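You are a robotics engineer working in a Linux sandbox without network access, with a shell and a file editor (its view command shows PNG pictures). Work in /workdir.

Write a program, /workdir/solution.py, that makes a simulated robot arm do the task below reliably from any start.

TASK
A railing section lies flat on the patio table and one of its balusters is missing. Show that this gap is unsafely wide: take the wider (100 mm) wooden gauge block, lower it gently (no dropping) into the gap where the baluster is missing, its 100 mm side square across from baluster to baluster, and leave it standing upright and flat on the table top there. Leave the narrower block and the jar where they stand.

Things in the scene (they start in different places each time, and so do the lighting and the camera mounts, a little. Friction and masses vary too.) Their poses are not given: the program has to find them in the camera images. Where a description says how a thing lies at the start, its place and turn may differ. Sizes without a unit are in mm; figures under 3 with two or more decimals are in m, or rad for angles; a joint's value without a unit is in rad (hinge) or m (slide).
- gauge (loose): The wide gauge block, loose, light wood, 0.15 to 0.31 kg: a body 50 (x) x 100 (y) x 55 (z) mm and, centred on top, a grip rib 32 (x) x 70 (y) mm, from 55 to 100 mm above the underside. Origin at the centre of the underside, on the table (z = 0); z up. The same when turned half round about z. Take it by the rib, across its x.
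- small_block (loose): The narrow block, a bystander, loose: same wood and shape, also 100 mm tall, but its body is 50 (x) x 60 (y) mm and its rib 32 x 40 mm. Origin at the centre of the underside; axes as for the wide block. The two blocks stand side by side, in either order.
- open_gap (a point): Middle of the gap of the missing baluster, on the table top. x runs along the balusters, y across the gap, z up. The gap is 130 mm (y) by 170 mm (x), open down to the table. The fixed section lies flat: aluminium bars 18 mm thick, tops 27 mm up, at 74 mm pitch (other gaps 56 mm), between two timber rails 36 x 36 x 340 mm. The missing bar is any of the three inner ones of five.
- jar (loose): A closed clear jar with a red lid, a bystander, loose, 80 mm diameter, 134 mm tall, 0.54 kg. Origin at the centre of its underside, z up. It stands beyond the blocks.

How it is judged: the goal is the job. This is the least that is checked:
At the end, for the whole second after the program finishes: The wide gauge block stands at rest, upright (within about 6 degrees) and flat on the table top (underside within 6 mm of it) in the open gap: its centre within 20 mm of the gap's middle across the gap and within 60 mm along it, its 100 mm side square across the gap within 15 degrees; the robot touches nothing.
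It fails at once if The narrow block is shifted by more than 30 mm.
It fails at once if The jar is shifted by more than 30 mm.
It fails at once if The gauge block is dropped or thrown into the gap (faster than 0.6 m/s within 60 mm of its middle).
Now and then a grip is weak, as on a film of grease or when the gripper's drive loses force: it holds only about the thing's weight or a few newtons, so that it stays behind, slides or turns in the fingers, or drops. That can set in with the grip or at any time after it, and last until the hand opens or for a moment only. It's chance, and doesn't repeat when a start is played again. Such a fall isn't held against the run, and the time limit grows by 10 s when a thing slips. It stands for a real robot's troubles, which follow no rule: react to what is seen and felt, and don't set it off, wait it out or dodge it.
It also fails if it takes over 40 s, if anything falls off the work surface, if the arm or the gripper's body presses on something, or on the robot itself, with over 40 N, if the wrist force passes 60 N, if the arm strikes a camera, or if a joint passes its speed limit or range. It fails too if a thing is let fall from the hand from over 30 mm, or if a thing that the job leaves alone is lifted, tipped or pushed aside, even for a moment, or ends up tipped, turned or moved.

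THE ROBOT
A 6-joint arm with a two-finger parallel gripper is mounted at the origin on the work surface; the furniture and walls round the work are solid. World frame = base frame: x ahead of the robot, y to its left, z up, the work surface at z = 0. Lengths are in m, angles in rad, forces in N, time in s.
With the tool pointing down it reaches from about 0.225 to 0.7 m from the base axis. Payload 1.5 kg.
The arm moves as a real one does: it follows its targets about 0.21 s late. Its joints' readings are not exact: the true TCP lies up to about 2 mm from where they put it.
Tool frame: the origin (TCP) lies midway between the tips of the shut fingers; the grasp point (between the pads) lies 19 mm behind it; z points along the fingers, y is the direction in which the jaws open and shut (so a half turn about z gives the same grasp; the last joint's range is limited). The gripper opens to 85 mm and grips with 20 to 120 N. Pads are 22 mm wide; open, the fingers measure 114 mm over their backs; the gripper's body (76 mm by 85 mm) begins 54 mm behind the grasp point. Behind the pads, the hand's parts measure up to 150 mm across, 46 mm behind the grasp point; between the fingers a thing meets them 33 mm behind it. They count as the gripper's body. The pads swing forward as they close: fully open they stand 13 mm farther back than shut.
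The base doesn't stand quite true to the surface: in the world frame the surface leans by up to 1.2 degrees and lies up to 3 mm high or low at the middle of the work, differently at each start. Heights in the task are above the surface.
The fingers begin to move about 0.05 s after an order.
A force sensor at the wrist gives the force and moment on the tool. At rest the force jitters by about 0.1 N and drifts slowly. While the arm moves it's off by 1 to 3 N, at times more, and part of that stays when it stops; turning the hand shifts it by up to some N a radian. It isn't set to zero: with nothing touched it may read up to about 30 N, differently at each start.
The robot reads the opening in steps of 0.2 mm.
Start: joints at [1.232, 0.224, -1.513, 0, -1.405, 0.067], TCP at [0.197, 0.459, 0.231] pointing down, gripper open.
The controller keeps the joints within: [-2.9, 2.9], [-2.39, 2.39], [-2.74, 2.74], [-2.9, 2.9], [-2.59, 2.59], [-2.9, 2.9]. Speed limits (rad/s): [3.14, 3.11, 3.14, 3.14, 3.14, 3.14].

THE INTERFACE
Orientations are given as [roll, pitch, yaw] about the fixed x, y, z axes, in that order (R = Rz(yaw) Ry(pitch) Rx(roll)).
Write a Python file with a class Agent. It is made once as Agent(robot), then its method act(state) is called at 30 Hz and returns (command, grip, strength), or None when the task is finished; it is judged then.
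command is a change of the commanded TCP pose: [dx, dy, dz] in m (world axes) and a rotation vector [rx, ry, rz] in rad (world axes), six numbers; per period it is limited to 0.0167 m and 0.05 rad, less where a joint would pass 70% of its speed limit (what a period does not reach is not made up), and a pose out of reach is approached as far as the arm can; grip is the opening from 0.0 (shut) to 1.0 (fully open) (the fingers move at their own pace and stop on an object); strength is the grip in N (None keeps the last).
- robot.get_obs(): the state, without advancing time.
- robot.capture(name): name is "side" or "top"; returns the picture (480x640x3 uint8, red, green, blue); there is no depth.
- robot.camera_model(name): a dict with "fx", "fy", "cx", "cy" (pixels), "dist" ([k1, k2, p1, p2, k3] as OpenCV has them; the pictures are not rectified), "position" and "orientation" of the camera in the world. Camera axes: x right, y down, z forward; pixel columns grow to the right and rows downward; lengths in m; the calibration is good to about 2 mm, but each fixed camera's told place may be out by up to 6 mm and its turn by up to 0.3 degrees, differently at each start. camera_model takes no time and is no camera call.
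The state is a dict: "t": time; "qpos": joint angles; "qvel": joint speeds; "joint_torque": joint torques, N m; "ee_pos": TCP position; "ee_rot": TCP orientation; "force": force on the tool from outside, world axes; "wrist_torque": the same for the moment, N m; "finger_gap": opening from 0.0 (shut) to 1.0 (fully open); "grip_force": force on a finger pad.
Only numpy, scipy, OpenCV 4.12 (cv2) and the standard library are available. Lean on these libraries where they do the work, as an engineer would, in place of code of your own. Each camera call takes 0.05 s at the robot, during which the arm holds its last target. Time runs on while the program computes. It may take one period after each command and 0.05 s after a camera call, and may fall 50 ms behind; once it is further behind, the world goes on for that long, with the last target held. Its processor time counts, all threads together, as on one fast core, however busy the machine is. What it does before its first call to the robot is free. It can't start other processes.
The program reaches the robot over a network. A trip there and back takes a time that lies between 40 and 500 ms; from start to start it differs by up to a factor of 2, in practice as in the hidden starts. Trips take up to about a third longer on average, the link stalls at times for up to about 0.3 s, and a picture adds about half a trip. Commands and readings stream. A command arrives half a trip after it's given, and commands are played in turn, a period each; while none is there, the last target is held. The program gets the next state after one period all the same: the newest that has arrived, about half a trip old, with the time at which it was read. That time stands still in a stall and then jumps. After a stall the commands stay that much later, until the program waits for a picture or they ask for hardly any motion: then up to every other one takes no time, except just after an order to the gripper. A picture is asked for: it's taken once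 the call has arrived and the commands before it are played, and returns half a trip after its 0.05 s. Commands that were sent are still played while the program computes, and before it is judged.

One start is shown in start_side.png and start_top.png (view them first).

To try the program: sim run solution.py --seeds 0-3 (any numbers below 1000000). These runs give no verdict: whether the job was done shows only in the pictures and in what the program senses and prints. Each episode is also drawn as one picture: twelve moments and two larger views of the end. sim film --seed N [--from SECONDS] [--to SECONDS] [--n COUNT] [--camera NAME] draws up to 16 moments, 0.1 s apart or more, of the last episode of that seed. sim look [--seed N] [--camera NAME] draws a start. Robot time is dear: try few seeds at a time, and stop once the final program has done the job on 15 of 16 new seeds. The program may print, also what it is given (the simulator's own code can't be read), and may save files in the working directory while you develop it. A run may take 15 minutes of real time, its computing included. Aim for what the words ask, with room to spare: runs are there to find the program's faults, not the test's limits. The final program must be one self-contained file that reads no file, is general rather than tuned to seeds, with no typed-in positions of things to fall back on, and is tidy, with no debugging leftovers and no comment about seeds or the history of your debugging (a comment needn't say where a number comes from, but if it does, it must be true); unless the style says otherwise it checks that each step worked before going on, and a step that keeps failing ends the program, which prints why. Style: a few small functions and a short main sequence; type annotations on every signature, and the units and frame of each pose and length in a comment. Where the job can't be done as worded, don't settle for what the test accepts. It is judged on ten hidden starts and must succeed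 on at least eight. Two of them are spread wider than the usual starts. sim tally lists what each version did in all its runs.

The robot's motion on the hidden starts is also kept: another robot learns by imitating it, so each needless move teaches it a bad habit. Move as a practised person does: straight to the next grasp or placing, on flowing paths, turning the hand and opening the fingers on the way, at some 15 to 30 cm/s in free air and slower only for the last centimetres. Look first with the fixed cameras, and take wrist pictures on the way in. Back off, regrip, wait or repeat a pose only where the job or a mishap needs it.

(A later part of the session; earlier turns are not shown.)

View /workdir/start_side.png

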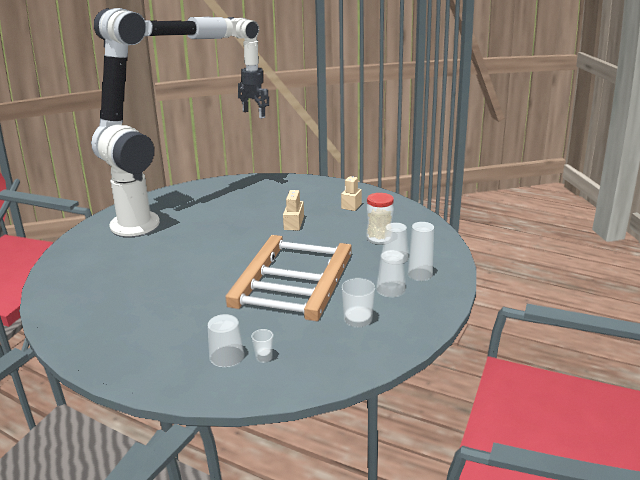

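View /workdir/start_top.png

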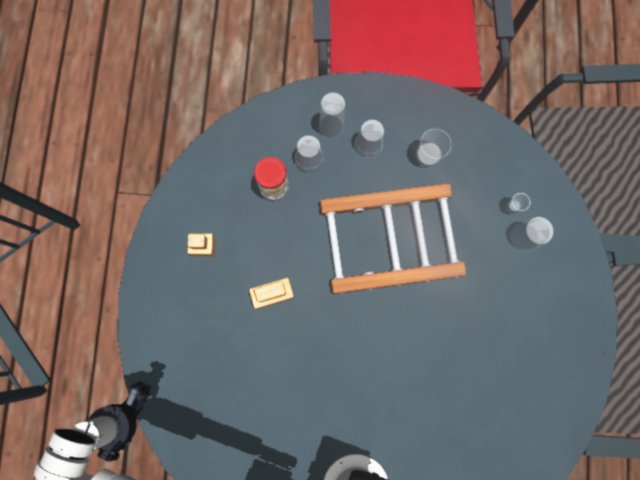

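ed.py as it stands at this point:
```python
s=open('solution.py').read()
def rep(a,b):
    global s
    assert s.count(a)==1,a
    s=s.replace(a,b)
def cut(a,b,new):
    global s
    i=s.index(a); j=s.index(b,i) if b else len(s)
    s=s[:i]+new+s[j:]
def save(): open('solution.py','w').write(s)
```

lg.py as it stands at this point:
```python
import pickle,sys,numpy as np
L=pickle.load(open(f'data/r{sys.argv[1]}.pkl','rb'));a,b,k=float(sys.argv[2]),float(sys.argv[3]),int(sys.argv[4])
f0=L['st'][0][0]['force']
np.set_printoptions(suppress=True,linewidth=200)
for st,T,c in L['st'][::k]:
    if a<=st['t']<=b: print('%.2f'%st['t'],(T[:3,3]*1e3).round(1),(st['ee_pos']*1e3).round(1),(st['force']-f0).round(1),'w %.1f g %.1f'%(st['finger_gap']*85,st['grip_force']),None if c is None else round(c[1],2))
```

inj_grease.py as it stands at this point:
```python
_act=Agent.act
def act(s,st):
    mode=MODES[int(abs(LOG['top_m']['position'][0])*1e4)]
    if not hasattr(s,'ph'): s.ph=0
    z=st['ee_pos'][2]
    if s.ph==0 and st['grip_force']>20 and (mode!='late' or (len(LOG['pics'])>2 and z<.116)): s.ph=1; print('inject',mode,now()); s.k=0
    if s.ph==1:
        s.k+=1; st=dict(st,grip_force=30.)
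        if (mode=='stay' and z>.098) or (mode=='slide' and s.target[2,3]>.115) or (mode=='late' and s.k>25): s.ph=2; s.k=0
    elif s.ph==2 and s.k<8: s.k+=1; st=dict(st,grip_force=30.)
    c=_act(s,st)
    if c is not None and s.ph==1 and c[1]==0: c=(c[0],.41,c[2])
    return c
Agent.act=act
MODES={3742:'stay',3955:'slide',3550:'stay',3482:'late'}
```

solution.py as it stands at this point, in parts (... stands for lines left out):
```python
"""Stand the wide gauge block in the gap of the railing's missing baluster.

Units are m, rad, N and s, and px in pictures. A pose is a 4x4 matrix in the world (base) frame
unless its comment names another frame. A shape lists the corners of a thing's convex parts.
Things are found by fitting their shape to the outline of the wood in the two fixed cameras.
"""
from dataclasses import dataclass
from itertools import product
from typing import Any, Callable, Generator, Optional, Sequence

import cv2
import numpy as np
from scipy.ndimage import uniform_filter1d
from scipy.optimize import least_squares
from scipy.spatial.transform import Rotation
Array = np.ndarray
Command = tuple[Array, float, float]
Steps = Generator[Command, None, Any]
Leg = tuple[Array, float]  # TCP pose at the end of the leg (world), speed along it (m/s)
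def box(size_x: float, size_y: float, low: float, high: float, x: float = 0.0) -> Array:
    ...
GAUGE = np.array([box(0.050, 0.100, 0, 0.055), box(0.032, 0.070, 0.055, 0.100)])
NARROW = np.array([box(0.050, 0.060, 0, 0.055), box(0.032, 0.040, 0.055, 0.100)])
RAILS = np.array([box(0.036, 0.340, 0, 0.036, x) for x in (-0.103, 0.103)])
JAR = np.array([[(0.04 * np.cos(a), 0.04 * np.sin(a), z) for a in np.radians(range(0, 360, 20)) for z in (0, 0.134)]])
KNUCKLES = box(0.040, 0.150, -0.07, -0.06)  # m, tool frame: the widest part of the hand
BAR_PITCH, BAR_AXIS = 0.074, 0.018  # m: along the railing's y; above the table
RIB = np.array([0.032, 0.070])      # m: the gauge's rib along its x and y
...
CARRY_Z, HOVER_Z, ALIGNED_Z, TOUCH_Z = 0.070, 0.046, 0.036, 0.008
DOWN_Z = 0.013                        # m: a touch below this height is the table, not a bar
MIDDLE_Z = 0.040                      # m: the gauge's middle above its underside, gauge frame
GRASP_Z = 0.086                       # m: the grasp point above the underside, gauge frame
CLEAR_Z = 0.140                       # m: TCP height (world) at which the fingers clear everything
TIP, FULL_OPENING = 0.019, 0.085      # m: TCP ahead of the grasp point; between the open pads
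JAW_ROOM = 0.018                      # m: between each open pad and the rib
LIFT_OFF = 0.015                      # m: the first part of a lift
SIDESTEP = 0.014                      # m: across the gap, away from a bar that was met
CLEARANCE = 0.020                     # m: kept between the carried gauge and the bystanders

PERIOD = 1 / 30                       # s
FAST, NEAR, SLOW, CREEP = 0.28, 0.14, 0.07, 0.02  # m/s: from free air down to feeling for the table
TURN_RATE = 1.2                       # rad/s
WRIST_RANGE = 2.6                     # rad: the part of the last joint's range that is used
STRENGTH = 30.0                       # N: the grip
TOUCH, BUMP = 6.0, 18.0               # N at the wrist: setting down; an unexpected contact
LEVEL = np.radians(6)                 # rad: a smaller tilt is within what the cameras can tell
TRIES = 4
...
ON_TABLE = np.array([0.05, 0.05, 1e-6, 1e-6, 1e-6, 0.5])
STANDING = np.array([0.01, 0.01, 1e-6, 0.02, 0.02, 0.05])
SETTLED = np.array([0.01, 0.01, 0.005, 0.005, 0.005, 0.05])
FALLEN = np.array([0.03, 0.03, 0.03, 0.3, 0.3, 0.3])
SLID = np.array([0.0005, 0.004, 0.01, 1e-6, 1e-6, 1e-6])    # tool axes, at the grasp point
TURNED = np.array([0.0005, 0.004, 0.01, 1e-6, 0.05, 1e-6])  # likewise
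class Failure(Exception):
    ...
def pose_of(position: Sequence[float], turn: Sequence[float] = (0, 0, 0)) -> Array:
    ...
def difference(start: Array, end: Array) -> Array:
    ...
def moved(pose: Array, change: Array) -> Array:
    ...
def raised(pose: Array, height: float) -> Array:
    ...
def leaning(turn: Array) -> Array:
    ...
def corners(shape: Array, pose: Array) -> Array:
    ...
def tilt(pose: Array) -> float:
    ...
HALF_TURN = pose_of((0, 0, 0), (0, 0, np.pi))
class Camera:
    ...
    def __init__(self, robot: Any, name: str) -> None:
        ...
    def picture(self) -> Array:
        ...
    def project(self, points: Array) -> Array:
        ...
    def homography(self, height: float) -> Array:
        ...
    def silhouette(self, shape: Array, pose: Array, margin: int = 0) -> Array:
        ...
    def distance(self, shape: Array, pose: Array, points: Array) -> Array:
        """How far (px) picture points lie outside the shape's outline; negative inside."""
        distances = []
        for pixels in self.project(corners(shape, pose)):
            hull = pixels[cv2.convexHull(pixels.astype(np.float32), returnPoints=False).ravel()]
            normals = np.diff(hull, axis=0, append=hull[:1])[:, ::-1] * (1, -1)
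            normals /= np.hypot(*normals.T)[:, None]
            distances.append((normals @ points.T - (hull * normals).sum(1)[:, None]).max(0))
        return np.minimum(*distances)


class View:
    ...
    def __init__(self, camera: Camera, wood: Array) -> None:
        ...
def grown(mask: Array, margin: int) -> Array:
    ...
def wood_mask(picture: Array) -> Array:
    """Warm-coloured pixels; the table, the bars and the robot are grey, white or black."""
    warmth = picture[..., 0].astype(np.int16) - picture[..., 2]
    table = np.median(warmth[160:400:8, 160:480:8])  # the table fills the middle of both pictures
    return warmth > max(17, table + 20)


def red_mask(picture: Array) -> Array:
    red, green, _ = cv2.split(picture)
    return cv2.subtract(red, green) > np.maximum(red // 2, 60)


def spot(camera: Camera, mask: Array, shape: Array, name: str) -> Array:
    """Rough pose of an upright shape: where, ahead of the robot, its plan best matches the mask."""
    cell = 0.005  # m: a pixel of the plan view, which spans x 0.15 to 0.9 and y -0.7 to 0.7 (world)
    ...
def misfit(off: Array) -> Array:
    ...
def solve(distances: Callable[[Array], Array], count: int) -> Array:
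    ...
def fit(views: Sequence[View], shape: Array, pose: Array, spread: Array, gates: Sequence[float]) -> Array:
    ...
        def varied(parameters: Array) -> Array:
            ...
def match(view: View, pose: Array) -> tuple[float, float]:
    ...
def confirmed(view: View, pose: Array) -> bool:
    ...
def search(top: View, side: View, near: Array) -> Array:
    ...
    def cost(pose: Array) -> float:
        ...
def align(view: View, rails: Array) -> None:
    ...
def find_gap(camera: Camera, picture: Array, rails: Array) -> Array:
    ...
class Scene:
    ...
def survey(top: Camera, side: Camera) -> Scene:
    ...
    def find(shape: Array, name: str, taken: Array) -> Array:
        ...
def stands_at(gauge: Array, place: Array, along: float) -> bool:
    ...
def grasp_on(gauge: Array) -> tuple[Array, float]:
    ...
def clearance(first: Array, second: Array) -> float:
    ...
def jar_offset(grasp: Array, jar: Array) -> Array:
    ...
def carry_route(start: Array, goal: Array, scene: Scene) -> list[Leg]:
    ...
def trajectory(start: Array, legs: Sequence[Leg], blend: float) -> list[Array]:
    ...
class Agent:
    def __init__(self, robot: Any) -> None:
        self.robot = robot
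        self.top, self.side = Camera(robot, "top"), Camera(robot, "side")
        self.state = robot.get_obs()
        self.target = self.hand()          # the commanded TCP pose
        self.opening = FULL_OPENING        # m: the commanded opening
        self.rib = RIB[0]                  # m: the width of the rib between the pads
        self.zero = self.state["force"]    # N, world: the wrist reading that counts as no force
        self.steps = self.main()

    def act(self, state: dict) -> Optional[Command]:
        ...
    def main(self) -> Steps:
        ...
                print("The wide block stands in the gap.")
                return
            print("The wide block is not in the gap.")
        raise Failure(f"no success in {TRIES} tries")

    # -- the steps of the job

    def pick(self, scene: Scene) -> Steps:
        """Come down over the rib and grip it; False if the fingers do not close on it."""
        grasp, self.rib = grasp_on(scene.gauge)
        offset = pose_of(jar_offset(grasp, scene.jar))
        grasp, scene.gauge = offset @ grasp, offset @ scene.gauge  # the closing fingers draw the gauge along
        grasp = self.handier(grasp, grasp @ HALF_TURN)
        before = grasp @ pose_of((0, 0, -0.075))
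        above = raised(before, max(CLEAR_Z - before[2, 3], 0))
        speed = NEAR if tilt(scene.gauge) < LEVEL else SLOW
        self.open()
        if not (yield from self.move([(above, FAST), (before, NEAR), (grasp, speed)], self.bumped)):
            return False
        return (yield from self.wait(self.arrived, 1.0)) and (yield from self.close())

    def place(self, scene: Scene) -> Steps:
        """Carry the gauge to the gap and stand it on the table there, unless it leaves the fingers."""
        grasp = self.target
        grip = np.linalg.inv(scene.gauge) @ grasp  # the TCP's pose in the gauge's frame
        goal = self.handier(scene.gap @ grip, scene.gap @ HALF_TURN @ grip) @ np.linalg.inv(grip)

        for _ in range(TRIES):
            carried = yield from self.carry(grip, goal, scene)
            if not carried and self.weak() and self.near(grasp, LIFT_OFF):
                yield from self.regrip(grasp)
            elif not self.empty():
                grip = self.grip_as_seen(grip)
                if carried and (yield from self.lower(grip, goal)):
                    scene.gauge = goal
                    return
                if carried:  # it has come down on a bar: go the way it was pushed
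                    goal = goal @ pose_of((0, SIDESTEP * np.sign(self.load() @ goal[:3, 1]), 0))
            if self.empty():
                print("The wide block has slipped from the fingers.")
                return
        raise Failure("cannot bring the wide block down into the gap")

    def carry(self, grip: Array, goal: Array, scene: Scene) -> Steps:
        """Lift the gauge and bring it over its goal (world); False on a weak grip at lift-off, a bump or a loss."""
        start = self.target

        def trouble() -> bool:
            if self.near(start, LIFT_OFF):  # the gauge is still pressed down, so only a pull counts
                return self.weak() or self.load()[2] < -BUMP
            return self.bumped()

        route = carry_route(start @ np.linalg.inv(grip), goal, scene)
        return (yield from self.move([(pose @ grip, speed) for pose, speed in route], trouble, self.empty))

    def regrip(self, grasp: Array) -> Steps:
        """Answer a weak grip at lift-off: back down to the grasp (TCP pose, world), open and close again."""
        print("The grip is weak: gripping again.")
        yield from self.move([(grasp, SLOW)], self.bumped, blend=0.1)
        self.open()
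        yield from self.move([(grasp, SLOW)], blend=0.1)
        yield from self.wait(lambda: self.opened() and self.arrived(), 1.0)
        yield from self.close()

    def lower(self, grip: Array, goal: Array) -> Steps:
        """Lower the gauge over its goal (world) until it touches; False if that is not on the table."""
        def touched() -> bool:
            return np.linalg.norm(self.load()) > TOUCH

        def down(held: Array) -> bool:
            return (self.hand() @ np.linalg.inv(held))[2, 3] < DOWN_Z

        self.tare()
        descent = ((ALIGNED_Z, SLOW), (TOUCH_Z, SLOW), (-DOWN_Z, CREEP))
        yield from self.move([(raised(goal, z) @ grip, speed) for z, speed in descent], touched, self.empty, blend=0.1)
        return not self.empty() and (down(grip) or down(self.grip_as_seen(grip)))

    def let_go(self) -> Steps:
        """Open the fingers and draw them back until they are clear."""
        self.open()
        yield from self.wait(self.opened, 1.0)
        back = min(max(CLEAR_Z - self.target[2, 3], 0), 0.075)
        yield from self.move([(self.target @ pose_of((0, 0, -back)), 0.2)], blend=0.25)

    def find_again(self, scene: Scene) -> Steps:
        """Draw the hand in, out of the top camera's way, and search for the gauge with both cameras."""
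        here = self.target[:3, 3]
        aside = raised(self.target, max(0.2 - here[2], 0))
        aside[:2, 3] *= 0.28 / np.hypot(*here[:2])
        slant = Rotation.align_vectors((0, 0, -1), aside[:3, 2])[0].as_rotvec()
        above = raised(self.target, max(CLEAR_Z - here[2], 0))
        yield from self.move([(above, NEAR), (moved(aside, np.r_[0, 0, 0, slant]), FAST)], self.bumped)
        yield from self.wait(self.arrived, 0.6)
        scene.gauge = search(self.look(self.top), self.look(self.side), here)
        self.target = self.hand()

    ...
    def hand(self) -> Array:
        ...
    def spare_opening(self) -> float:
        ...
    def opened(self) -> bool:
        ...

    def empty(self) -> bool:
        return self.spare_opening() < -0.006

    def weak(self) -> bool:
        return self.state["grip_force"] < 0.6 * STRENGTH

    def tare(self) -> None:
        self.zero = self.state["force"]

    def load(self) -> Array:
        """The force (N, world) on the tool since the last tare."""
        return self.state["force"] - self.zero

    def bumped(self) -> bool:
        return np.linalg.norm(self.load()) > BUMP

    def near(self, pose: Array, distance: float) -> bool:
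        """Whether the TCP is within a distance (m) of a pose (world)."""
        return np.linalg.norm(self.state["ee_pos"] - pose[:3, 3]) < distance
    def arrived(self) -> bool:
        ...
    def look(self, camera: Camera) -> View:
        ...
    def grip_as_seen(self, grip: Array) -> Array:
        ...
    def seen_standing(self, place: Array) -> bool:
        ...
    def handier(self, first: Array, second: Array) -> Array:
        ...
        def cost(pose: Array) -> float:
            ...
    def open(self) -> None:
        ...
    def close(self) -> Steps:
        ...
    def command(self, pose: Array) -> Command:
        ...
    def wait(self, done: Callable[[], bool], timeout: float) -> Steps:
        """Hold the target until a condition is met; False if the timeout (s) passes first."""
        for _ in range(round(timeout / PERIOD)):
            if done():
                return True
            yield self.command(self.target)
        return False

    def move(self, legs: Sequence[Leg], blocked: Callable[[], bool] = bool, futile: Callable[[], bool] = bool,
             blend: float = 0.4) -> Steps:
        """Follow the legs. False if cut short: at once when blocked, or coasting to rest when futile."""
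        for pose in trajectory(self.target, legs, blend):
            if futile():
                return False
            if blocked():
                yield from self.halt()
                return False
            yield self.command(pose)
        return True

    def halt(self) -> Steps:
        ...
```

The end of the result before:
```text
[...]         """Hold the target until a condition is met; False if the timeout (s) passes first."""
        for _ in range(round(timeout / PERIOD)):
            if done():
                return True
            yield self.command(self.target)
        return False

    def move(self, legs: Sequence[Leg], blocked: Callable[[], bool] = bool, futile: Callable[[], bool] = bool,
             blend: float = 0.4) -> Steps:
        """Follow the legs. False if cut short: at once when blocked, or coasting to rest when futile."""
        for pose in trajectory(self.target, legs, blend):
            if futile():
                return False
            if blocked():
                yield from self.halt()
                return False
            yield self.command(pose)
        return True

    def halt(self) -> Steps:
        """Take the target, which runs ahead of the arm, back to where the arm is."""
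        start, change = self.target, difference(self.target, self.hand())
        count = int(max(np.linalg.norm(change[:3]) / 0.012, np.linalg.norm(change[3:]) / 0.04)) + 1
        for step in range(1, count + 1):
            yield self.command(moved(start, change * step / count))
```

```bash
cd /workdir; python3 - <<'E'
from ed import *
rep("0.28, 0.14, 0.07, 0.02","0.28, 0.14, 0.055, 0.02")
rep("return np.minimum(*distances)","return np.min(distances, axis=0)")
rep("the table, the bars and the robot are grey, white or black.","the table, the bars and the gripper are grey, white or black.")
rep('def red_mask(picture: Array) -> Array:\n','def red_mask(picture: Array) -> Array:\n    """Pixels as red as the jar\'s lid."""\n')
rep("self.spare_opening() < -0.006","self.spare_opening() < -0.003")
cut("    def move(self",None,'''    def move(self, legs: Sequence[Leg], blocked: Optional[Callable[[], bool]] = None,
             holding: bool = False, blend: float = 0.4) -> Steps:
        """Follow the legs; False if cut short by being blocked or, when holding the gauge, by losing it."""
        for pose in trajectory(self.target, legs, blend):
            if blocked and blocked():
                yield from self.brake(self.hand())
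                return False
            if holding and self.empty():  # coast to rest, but not down onto the fallen gauge
                yield from self.brake(raised(self.target, max(self.hand()[2, 3] - self.target[2, 3], 0)))
                return False
            yield self.command(pose)
        return True

    def brake(self, pose: Array) -> Steps:
        """Take the target, which runs ahead of the arm, back to a pose (world) as fast as is allowed."""
        start, change = self.target, difference(self.target, pose)
        count = int(max(np.linalg.norm(change[:3]) / 0.015, np.linalg.norm(change[3:]) / 0.04)) + 1
        for step in range(1, count + 1):
            yield self.command(moved(start, change * step / count))
''')
cut("    def pick(self","    def let_go",'''    def pick(self, scene: Scene) -> Steps:
        """Come down over the rib and grip it; False if the fingers do not close on it."""
        grasp, self.rib = grasp_on(scene.gauge)
        offset = pose_of(jar_offset(grasp, scene.jar))
        grasp, scene.gauge = offset @ grasp, offset @ scene.gauge  # the closing fingers draw the gauge along
        self.grasp = self.handier(grasp, grasp @ HALF_TURN)
        before = self.grasp @ pose_of((0, 0, -APPROACH))
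        above = raised(before, max(CLEAR_Z - before[2, 3], 0))
        speed = NEAR if tilt(scene.gauge) < LEVEL else SLOW
        self.open()
        if not (yield from self.move([(above, FAST), (before, NEAR), (self.grasp, speed)], self.bumped)):
            return False
        return (yield from self.wait(self.arrived, 1.0)) and (yield from self.close())

    def place(self, scene: Scene) -> Steps:
        """Carry the gauge to the gap and stand it on the table there, unless it leaves the fingers."""
        grip = np.linalg.inv(scene.gauge) @ self.grasp  # the TCP's pose in the gauge's frame
        goal = self.handier(scene.gap @ grip, scene.gap @ HALF_TURN @ grip) @ np.linalg.inv(grip)
        for _ in range(TRIES):
            carried = yield from self.carry(grip, goal, scene)
            if not carried and self.weak_at_lift():
                yield from self.regrip()
            elif not self.empty():
                grip = self.grip_as_seen(grip)
                if carried and (yield from self.lower(grip, goal)):
                    scene.gauge = goal
                    return
                if carried:  # it has come down on a bar: go the way it was pushed
                    goal = goal @ pose_of((0, SIDESTEP * np.sign(self.load() @ goal[:3, 1]), 0))
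            if self.empty():
                print("The wide block has slipped from the fingers.")
                return
        raise Failure("cannot bring the wide block down into the gap")

    def carry(self, grip: Array, goal: Array, scene: Scene) -> Steps:
        """Bring the gauge over its goal (world); False on a weak grip at lift-off, a bump or a loss."""
        start = self.target

        def trouble() -> bool:
            if self.near(start, LIFT_OFF):  # the gauge is still pressed down, so only a pull counts
                return self.weak_at_lift() or self.load()[2] < -BUMP
            return self.bumped()

        route = carry_route(start @ np.linalg.inv(grip), goal, scene)
        return (yield from self.move([(pose @ grip, speed) for pose, speed in route], trouble, holding=True))

    def regrip(self) -> Steps:
        """Answer a weak grip at lift-off: back down, open and close again."""
        print("The grip is weak: gripping again.")
        yield from self.move([(self.grasp, SLOW)], self.bumped, blend=0.1)
        self.open()
        yield from self.move([(self.grasp, SLOW)], blend=0.1)
        yield from self.wait(lambda: self.opened() and self.arrived(), 1.0)
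        yield from self.close()

    def lower(self, grip: Array, goal: Array) -> Steps:
        """Lower the gauge over its goal (world) until it touches; False if that is not on the table."""
        def down(held: Array) -> bool:
            return (self.hand() @ np.linalg.inv(held))[2, 3] < DOWN_Z

        self.tare()
        descent = ((ALIGNED_Z, SLOW), (TOUCH_Z, SLOW), (-DOWN_Z, CREEP))
        legs = [(raised(goal, height) @ grip, speed) for height, speed in descent]
        yield from self.move(legs, self.touched, holding=True, blend=0.1)
        return not self.empty() and (down(grip) or down(self.grip_as_seen(grip)))

''')
rep("0), 0.075)\n        yield from self.move([(self.target @ pose_of((0, 0, -back)), 0.2)], blend=0.25)","0), APPROACH)\n        yield from self.move([(self.target @ pose_of((0, 0, -back)), 1.5 * NEAR)], blend=0.25)")
rep("LIFT_OFF = 0.015 ","APPROACH = 0.075                      # m: the straight way along the fingers, onto and off the rib\nASIDE_RADIUS, ASIDE_Z = 0.28, 0.20    # m: TCP from the base axis and up, out of the top camera's way\nLIFT_OFF = 0.015 ")
rep("max(0.2 - here[2], 0)","max(ASIDE_Z - here[2], 0)")
rep("*= 0.28 /","*= ASIDE_RADIUS /")
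rep("        self.target = self.hand()          # the commanded TCP pose\n","        self.target = self.hand()          # the commanded TCP pose (world)\n        self.grasp = self.target           # the TCP pose (world) at which the gauge is picked up\n")
rep("    def tare(self)",'''    def weak_at_lift(self) -> bool:
        return self.weak() and self.near(self.grasp, LIFT_OFF)

    def tare(self)''')
rep("    def bumped(self)",'''    def touched(self) -> bool:
        return np.linalg.norm(self.load()) > TOUCH

    def bumped(self)''')
rep("Things are found by","A grip is the TCP's pose in the gauge's frame.\nThings are found by")
save()
E
sed -i "s/s.target\[2,3\]>.115/s.target[2,3]>.092/; s/^MODES=.*/MODES={3550:'late',3955:'slide',3482:'late'}/" inj_grease.py
cat solution.py tail.py inj_grease.py > dev.py; sim run dev.py --seeds 1-3; sed -n 292,405p solution.py
```

```text
seed 1: ran (12.15 s, 0.82 s of it while the program computed)
  peaks (forces smoothed over 0.04 s; joint_speed as a share of its limit): {'wrist_N': 16.87, 'joint_speed': 0.31}
  printed:
    gauge [0.509 0.308] gap [ 0.564 -0.085]
    inject slide 3.12
    turned 5.88 d [-1.6 -1.7 -5.6 -0.9 -0.2 -0. ] [0.87 0.  ] in gap [-0.3 -0.7 44.1] cpu 0.005
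    slid 5.88 d [-2.2 -0.3 -6.1 -0.   0.   0. ] [0.87 0.  ] in gap [-0.6  0.7 43.6] cpu 0.004
    stand 8.02 d [ 0.6 -2.9  0.  -0.4  0.9  1.2] [0.86 0.  ] in gap [ 0. -3.  0.] cpu 0.002
    The wide block stands in the gap.
    done at 8.02 narrow/jar check:
    search 9.84 in gap [ 0.  -0.5 -0. ] up [-0.  0.  1.] yaw -0.7 [0.98 0.   0.85 0.  ] cpu 0.55
    narrow moved [ 0.  -0.   0.2]
    log 3955_925 t 9.875
seed 2: ran (23.16 s, 1.33 s of it while the program computed)
  peaks (forces smoothed over 0.04 s; joint_speed as a share of its limit): {'wrist_N': 27.67, 'joint_speed': 0.67}
  printed:
    gauge [0.532 0.413] gap [0.544 0.039]
    turned 5.96 d [-2.  -0.9  3.1 -0.9  0.1 -0. ] [0.74 0.  ] in gap [ 1.5  0.8 52.4] cpu 0.005
    slid 5.96 d [-2.5  0.5  2.7 -0.   0.   0. ] [0.76 0.  ] in gap [ 2.1 -0.6 51.9] cpu 0.008
    inject late 5.99
    The wide block has slipped from the fingers.
    stand 8.04 d [-0.8 16.5 -0.  -0.3  0.1 -0.5] [0.14 0.  ] in gap [  77.2 -382.4   -0. ] cpu 0.008
    search 9.78 in gap [11.9  1.9 26.3] up [-0.93  0.1   0.36] yaw -0.6 [0.97 0.   0.81 0.  ] cpu 0.54
    The wide block is not in the gap.
    turned 16.65 d [ 5.5 -5.8  7.9 -0.1 -1.  -0. ] [0.64 0.  ] in gap [-2.6  4.6 56.9] cpu 0.007
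    slid 16.65 d [ 4.1 -4.8  7.6  0.  -0.  -0. ] [0.64 0.  ] in gap [-1.   3.9 56.6] cpu 0.008
    stand 18.97 d [-10.   11.1  -0.   -1.3  -0.5  -2.4] [0.84 0.  ] in gap [11.7 -9.3 -0. ] cpu 0.006
    The wide block stands in the gap.
    done at 18.97 narrow/jar check:
    search 20.94 in gap [ 8.4 -7.4 -0. ] up [ 0. -0.  1.] yaw 6.1 [0.95 0.   0.85 0.  ] cpu 0.46
    narrow moved [ 0. -0.  0.]
    log 3550_647 t 20.975
seed 3: ran (13.35 s, 1.41 s of it while the program computed)
  peaks (forces smoothed over 0.04 s; joint_speed as a share of its limit): {'wrist_N': 56.57, 'joint_speed': 0.28}
  printed:
    gauge [0.467 0.245] gap [ 0.583 -0.011]
    turned 5.73 d [ 0.8 -5.3 -1.2 -3.6 -0.1 -0. ] [0.84 0.  ] in gap [ 2.1 -4.7 48.8] cpu 0.006
    slid 5.73 d [ 0.   0.2 -1.9 -0.   0.   0. ] [0.81 0.  ] in gap [ 1.5  0.8 48. ] cpu 0.008
    inject late 5.92
    turned 6.55 d [  0.6 -27.2 -13.4 -17.6  -0.6  -0. ] [0.81 0.  ] in gap [  0.6 -27.2  13.5] cpu 0.013
    The wide block has slipped from the fingers.
    stand 7.78 d [ -2.7 -53.5  -0.1   0.5   0.6  -2.1] [0.03 0.71] in gap [-112.   205.5   -0.1] cpu 0.012
    search 9.74 in gap [ -5.6 -15.1  -0. ] up [0. 0. 1.] yaw 0.1 [0.91 0.   0.77 0.  ] cpu 0.51
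    The wide block stands in the gap.
    done at 9.74 narrow/jar check:
    search 10.98 in gap [ -5.6 -15.1  -0. ] up [0. 0. 1.] yaw 0.1 [0.91 0.   0.77 0.  ] cpu 0.52
    narrow moved [-0.1 -0.  -0. ]
    log 3482_753 t 11.0167
seed 1 drawn, picture: /workdir/pics/film_35_1.png
seed 2 drawn, picture: /workdir/pics/film_35_2.png
seed 3 drawn, picture: /workdir/pics/film_35_3.png
3 run

def find_gap(camera: Camera, picture: Array, rails: Array) -> Array:
    """Pose of the gap: the one inner place for a bar that is as dark as the table."""
    places = BAR_PITCH * np.arange(-1, 2)  # m along the railing's y
    lines = np.array([[(x, y, BAR_AXIS) for x in np.linspace(-0.06, 0.06, 15)] for y in places])
    columns, rows = np.round(camera.project(corners(lines, rails))).astype(int).T
    brightness = np.median(picture[rows, columns].mean(-1), axis=0)
    darkest, second, _ = np.argsort(brightness)
    if brightness[darkest] > 0.85 * brightness[second]:
        raise Failure("cannot tell which baluster is missing")
    return rails @ pose_of((0, places[darkest], 0))


@dataclass
class Scene:
    """Poses (world) of the things; the gap's x runs along the bars."""
    gauge: Array
    gap: Array
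    narrow: Array
    jar: Array


def survey(top: Camera, side: Camera) -> Scene:
    """Find everything from above, then mark all wood but the gauge's as clutter in both cameras."""
    picture, side_wood = top.picture(), wood_mask(side.picture())
    wood = wood_mask(picture)
    jar = spot(top, red_mask(picture), JAR, "jar")

    def find(shape: Array, name: str, taken: Array) -> Array:
        top.clutter = taken
        view = View(top, wood)
        return fit([view], shape, spot(top, view.wood, shape, name), ON_TABLE, (6, 2))

    known = top.silhouette(JAR, jar, 6)
    rails = find(RAILS, "railing", known)
    known |= top.silhouette(RAILS, rails, 2)
    first = find(GAUGE, "blocks", known)
    second = find(GAUGE, "second block", known | top.silhouette(GAUGE, first, 1))
    gauge = max(first, second, key=lambda pose: wood[top.silhouette(GAUGE, pose)].mean())
    narrow = find(NARROW, "narrow block", known | top.silhouette(GAUGE, gauge, 2))
    align(View(side, side_wood), rails)
    for camera, seen in ((top, wood), (side, side_wood)):
        others = camera.silhouette(NARROW, narrow, 3) | camera.silhouette(RAILS, rails, 2)
        camera.clutter = others | grown(seen & ~camera.silhouette(GAUGE, gauge, 4), 2)
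    if not confirmed(View(top, wood), gauge):
        raise Failure("what was taken for the wide block does not have its shape")
    return Scene(gauge, find_gap(top, picture, rails), narrow, jar)


# ---------------------------------------------------------------- planning

def stands_at(gauge: Array, place: Array, along: float) -> bool:
    """Whether the gauge stands upright on the table, square to a place and near it (along: m on its x)."""
    relative = np.linalg.inv(place) @ gauge
    return bool(np.all(abs(relative[:3, 3]) < (along, 0.018, DOWN_Z))
                and tilt(gauge) < LEVEL and abs(relative[0, 1]) < np.sin(np.radians(10)))


def grasp_on(gauge: Array) -> tuple[Array, float]:
    """TCP pose (world) for taking the gauge by its rib, and the rib's width (m) between the pads.

    The jaws close across the rib's x, or its y if the gauge lies on its side. On a leaning gauge
    the hand shares the lean between picking up and setting down.
    """
    up = gauge[2, :3]  # the vertical in the gauge's frame
    across, along = (0, 1) if abs(up[0]) < 0.7 else (1, 0)
    lean = np.arctan2(up[along], up[2])
    if abs(lean) > np.radians(120):
        raise Failure("the wide block lies on its rib")
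    axes = np.eye(3)
    pointing = -np.cos(lean / 2) * axes[2] - np.sin(lean / 2) * axes[along]
    point = GRASP_Z * axes[2] + np.sin(lean / 2) * (RIB[along] / 2 - 0.005) * axes[along]
    hand = pose_of(point + TIP * pointing)
    hand[:3, :3] = np.c_[np.cross(axes[across], pointing), axes[across], pointing]
    return gauge @ hand, RIB[across]


def clearance(first: Array, second: Array) -> float:
    """Distance (m) in plan between two sets of corners (m, world); negative where one reaches into the other."""
    hulls = [cv2.convexHull(1000 * points[..., :2].reshape(-1, 2).astype(np.float32)) for points in (first, second)]
    return min(-cv2.pointPolygonTest(hull, point.tolist(), True)
               for hull, other in (hulls, hulls[::-1]) for point in other[:, 0]) / 1000


def jar_offset(grasp: Array, jar: Array) -> Array:
    """Shift (m, world) of a grasp that shares the room between the knuckles and the jar with the open jaws."""
    lacking = JAW_ROOM - clearance(corners(KNUCKLES, grasp), corners(JAR, jar))
    away = np.sign(grasp[:3, 1] @ (grasp - jar)[:3, 3]) * grasp[:3, 1]
    return away * np.clip(lacking, 0, JAW_ROOM) / 2


def carry_route(start: Array, goal: Array, scene: Scene) -> list[Leg]:
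    """Gauge poses (world) and speeds: up, straight across, no higher than things on the way need, and down."""
    line = [moved(start, share * difference(start, goal)) for share in np.linspace(0, 1, 25)]
    line = [raised(pose, -corners(GAUGE, pose)[..., 2].min()) for pose in line]  # on the table
    heights = np.zeros(len(line))
    for shape, place in ((NARROW, scene.narrow), (JAR, scene.jar)):
        room = np.array([clearance(corners(GAUGE, pose), corners(shape, place)) for pose in line])
        tight = room < np.clip(room[0] - 0.002, CLEARANCE / 2, CLEARANCE)  # moving off from close by is fine
        heights = np.maximum(heights, tight * (shape[..., 2].max() + CLEARANCE))
    high = np.flatnonzero(heights)
    over = [(raised(line[i], heights.max()), FAST) for i in (high[0], high[-1])] if len(high) else []
    return [(raised(line[0], CARRY_Z), NEAR), *over, (raised(goal, CARRY_Z), FAST), (raised(goal, HOVER_Z), SLOW)]


def trajectory(start: Array, legs: Sequence[Leg], blend: float) -> list[Array]:
    """TCP poses (world), a period apart, along the legs; each change of speed is spread over blend (s)."""
    poses, times = [start], [0.0]
    for pose, speed in legs:
        shift, turn = np.linalg.norm(difference(poses[-1], pose).reshape(2, 3), axis=1)
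        times.append(times[-1] + max(shift / speed, turn / TURN_RATE, 1e-6))
        poses.append(pose)
    ticks = np.arange(-blend / 2, times[-1] + blend / 2 + PERIOD, PERIOD)
    changes = np.array([np.interp(ticks, times, axis) for axis in np.transpose([difference(start, p) for p in poses])])
```

```bash
cd /workdir; python3 lg.py 3482_753 5.8 7.2 1; python3 lg.py 3550_647 5.9 7.4 1; sim film --seed 3 --from 5.8 --to 7.3 --n 12 --camera side
```

```text
5.92 [582.8 -10.6 111.8] [583.8  -9.8 116.3] [-0.8 -0.  -2.9] w 31.5 g 30.2 0.0
5.96 [582.7 -10.6 110.3] [583.5  -9.9 115.6] [-0.1 -0.3 -2.6] w 31.5 g 30.0 0.0
5.98 [582.7 -10.6 108.4] [583.4 -10.  115.3] [-0.3 -0.  -2.4] w 31.5 g 30.0 0.0
6.02 [582.7 -10.7 106.6] [583.4 -10.  114.9] [-0.2 -0.1 -2.8] w 31.5 g 30.0 0.0
6.06 [582.7 -10.7 104.8] [583.4 -10.  114.6] [-0.4 -0.3 -2.1] w 31.5 g 30.0 0.0
6.09 [582.7 -10.7 102.9] [583.4 -10.1 114.4] [-0.2 -0.2  0.1] w 34.2 g 30.0 0.0
6.12 [582.7 -10.7 101.1] [583.5 -10.1 114.1] [-0.2 -0.3 -0.2] w 34.8 g 30.0 0.0
6.15 [582.7 -10.7  99.3] [583.6 -10.1 113.5] [-0.3 -0.1 -0.2] w 34.8 g 30.0 0.0
6.18 [582.7 -10.7  97.4] [583.7 -10.2 112.7] [ 0.2 -0.4  0.3] w 34.8 g 30.0 0.0
6.22 [582.7 -10.7  95.6] [583.6 -10.2 111.4] [-0.8 -0.3  0.1] w 34.8 g 30.0 0.0
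6.25 [582.7 -10.7  93.8] [583.5 -10.2 110. ] [-0.6 -0.1  0.3] w 34.8 g 30.0 0.0
6.29 [582.7 -10.7  91.9] [583.3 -10.3 107.9] [-0.4  0.1 -0. ] w 34.8 g 30.0 0.0
6.33 [582.7 -10.7  90.1] [583.2 -10.3 106.1] [-0.5 -0.1 -0.2] w 34.8 g 30.0 0.0
6.36 [582.7 -10.7  88.3] [583.1 -10.3 104.3] [-0.1  0.4 -0.6] w 34.8 g 30.0 0.0
6.39 [582.7 -10.7  86.4] [583.  -10.4 102.5] [-0.1  0.1 -0.7] w 34.8 g 30.0 0.0
6.42 [582.7 -10.7  84.6] [582.9 -10.4 100.7] [ 0.  -0.4 -0.5] w 34.8 g 30.0 0.0
6.46 [582.7 -10.7  82.8] [582.9 -10.4  98.8] [ 0.1 -0.5 -0.1] w 34.8 g 30.0 0.0
6.49 [582.7 -10.7  80.9] [582.9 -10.4  97. ] [-0.2 -0.4 -0.2] w 34.8 g 30.0 0.0
6.53 [582.8 -10.6  88.5] [582.9 -10.5  96.2] [-5.3  3.6 31.7] w 34.8 g 30.0 0.0
6.55 [582.9 -10.5  96.2] [582.9 -10.5  96. ] [-5.5  5.6 37.4] w 34.8 g 30.0 0.0
6.59 [582.9 -10.5  96.2] [583.1 -10.6  96. ] [-9.9  5.3 42.9] w 34.8 g 30.0 0.0
6.75 [582.9 -10.5  96.3] [583.5 -10.6  95.8] [-13.5   6.7  54.7] w 35.0 g 30.0 0.0
6.78 [582.9 -10.5  96.9] [583.5 -10.6  95.8] [-13.7   6.6  54.8] w 35.0 g 30.0 0.0
6.82 [582.9 -10.5  97.9] [583.5 -10.6  95.8] [-13.7   7.2  54.6] w 35.0 g 30.0 0.0
6.85 [582.9 -10.5  99.4] [583.4 -10.6  95.8] [-11.3   7.5  52.5] w 35.0 g 30.0 0.0
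6.88 [582.9 -10.5 101.5] [583.4 -10.6  95.8] [-10.4   7.3  49.2] w 35.0 g 30.0 0.0
6.92 [582.9 -10.5 104.1] [583.4 -10.6  95.9] [-8.6  6.9 43.6] w 35.0 g 30.0 0.0
6.94 [582.9 -10.5 107.2] [583.3 -10.6  96. ] [-8.   6.9 41.3] w 35.0 g 30.0 0.0
6.98 [582.9 -10.5 110.9] [583.3 -10.6  96. ] [-5.7  6.9 36.8] w 35.0 g 30.0 0.0
7.02 [582.9 -10.5 115. ] [583.1 -10.6  96.2] [-8.8  6.2 33.9] w 34.4 g 30.0 0.0
7.05 [582.9 -10.2 119.4] [582.1 -10.7  96.5] [-10.6   6.1  32.1] w 30.4 g 30.0 0.0
7.08 [582.9 -10.2 119.4] [582.2 -10.8  97.4] [-0.2  5.  31.8] w 25.4 g 30.0 0.0
7.11 [582.9 -10.2 119.4] [582.7 -10.8  98. ] [1.9 3.2 8. ] w 21.7 g 30.0 0.8
7.15 [582.9 -10.2 119.4] [582.9 -10.8  99. ] [3.  1.8 6.1] w 15.5 g 30.0 0.8
7.17 [582.9 -10.2 119.4] [582.4 -10.9  99.7] [0.9 1.1 2.4] w 11.8 g 30.0 0.8
5.92 [543.7  39.2 113. ] [544.6  40.1 124.1] [-0.4 -0.7 -1.9] w 31.5 g 31.0 0.0
5.96 [543.7  39.2 113. ] [544.4  39.9 121.6] [-0.5  0.3 -2.4] w 31.5 g 31.0 0.0
5.99 [543.7  39.1 112.7] [544.3  39.8 119.9] [-0.  -0.  -2.1] w 31.5 g 31.0 0.0
6.15 [543.9  39.1 111.8] [544.   39.5 115.6] [ 0.   0.4 -1.9] w 31.5 g 30.0 0.0
6.17 [544.2  39.  110.3] [544.   39.4 115.3] [ 0.1  0.2 -1.6] w 31.5 g 30.0 0.0
6.21 [544.6  39.  108.5] [544.   39.4 114.9] [ 0.1 -0.  -1.8] w 31.5 g 30.0 0.0
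6.25 [544.9  38.9 106.7] [544.   39.3 114.6] [ 0.1 -0.2 -0.9] w 32.0 g 30.0 0.0
6.28 [545.2  38.8 104.9] [544.1  39.3 114.5] [ 0.1 -0.2  0. ] w 34.4 g 30.0 0.0
6.32 [545.6  38.7 103.1] [544.3  39.3 114.3] [ 0.2 -0.3  0.3] w 34.8 g 30.0 0.0
6.35 [545.9  38.7 101.3] [544.5  39.2 113.8] [0.1 0.4 0.4] w 34.8 g 30.0 0.0
6.38 [546.1  38.6  99.5] [544.8  39.2 113.1] [-0.  -0.1 -0. ] w 34.8 g 30.0 0.0
6.41 [546.1  38.6  97.7] [544.9  39.2 112.3] [-0.1 -0.4  0.1] w 34.8 g 30.0 0.0
6.44 [546.1  38.6  95.8] [545.1  39.1 111. ] [0.2 0.2 0.5] w 34.8 g 30.0 0.0
6.47 [546.1  38.6  94. ] [545.3  39.  109.6] [0.1 0.2 0.4] w 34.8 g 30.0 0.0
6.52 [546.1  38.6  92.2] [545.5  38.9 107.5] [-0.1 -0.6  0.1] w 34.8 g 30.0 0.0
6.55 [546.1  38.6  90.3] [545.6  38.8 105.8] [ 0.6 -0.2 -0.1] w 34.8 g 30.0 0.0
6.58 [546.1  38.6  88.5] [545.7  38.7 104.4] [ 0.4 -0.4 -0.6] w 34.8 g 30.0 0.0
6.61 [546.1  38.6  86.7] [545.9  38.7 102.6] [-0.1 -0.6 -0.7] w 34.8 g 30.0 0.0
6.65 [546.1  38.6  84.8] [546.   38.6 100.4] [-0.2 -0.5 -0.7] w 34.8 g 30.0 0.0
6.68 [546.1  38.6  83. ] [546.1  38.6  98.6] [-0.1  0.  -0.6] w 34.8 g 30.0 0.0
6.72 [546.1  38.6  81.2] [546.1  38.5  96.8] [ 0.9  0.2 -0.8] w 34.8 g 30.0 0.0
6.75 [546.1  38.6  79.3] [546.2  38.5  95. ] [ 0.9  0.2 -0. ] w 34.8 g 30.0 0.0
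6.78 [546.1  38.6  77.5] [546.2  38.7  93.1] [ 0.6 -0.2 -0.3] w 34.8 g 30.0 0.0
6.82 [546.1  38.6  75.7] [546.2  38.8  91.3] [1.2 0.3 0.5] w 34.8 g 30.0 0.0
6.85 [546.1  38.6  73.9] [546.2  38.8  89.5] [ 0.5 -0.2  0.5] w 34.8 g 30.0 0.0
6.88 [546.1  38.6  72.5] [546.2  38.8  87.7] [ 0.6 -0.2  0.7] w 34.8 g 30.0 0.0
6.91 [546.1  38.6  71.6] [546.2  38.8  86.3] [-0.3  0.1  0.6] w 34.8 g 30.0 0.0
6.94 [546.1  38.6  70.9] [546.2  38.8  84.5] [0.3 0.2 0.5] w 34.8 g 30.0 0.0
6.98 [546.1  38.6  70.2] [546.3  38.8  82.3] [ 0.4 -0.4  0.5] w 34.8 g 30.0 0.0
7.01 [546.1  38.6  69.6] [546.3  38.8  80.9] [ 0.4 -0.2  0.2] w 34.8 g 30.0 0.0
7.04 [546.1  38.6  68.9] [546.2  38.8  79.1] [0.  0.1 0. ] w 34.8 g 30.0 0.0
7.08 [546.1  38.6  68.2] [546.2  38.8  77.1] [-0.2  0.   0.1] w 34.2 g 30.0 0.0
7.12 [546.1  38.6  67.6] [546.2  38.8  75.7] [ 0.5 -0.   0. ] w 30.2 g 30.0 0.0
7.14 [546.1  38.6  74.7] [546.1  38.8  74.7] [ 0.9 -0.1  0.3] w 26.5 g 30.0 0.0
7.18 [546.1  38.6  74.7] [546.1  38.8  73.3] [-0.1 -0.1  0.2] w 20.4 g 30.0 0.8
7.22 [546.1  38.6  74.7] [546.2  38.8  72.4] [-0.1  0.1  0. ] w 15.5 g 30.0 0.8
7.25 [546.1  38.6  74.7] [546.2  38.8  71.6] [-0.4 -0.2 -0.1] w 10.5 g 30.0 0.8
7.28 [546.1  38.6  74.7] [546.1  38.8  71.1] [-0.6 -0.3 -0.1] w 5.5 g 0.0 0.8
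7.32 [546.1  38.6  74.7] [546.1  38.8  71.1] [-0.5 -0.2  0.4] w 9.0 g 0.0 0.8
7.35 [546.1  38.6  74.7] [546.1  38.8  71.1] [-0.5 -0.  -0.1] w 13.8 g 0.0 0.8
7.38 [546.1  38.6  74.7] [546.1  38.8  71.1] [-0.1 -0.   0.3] w 18.8 g 0.0 0.8
picture: /workdir/pics/part_1_3.png
```

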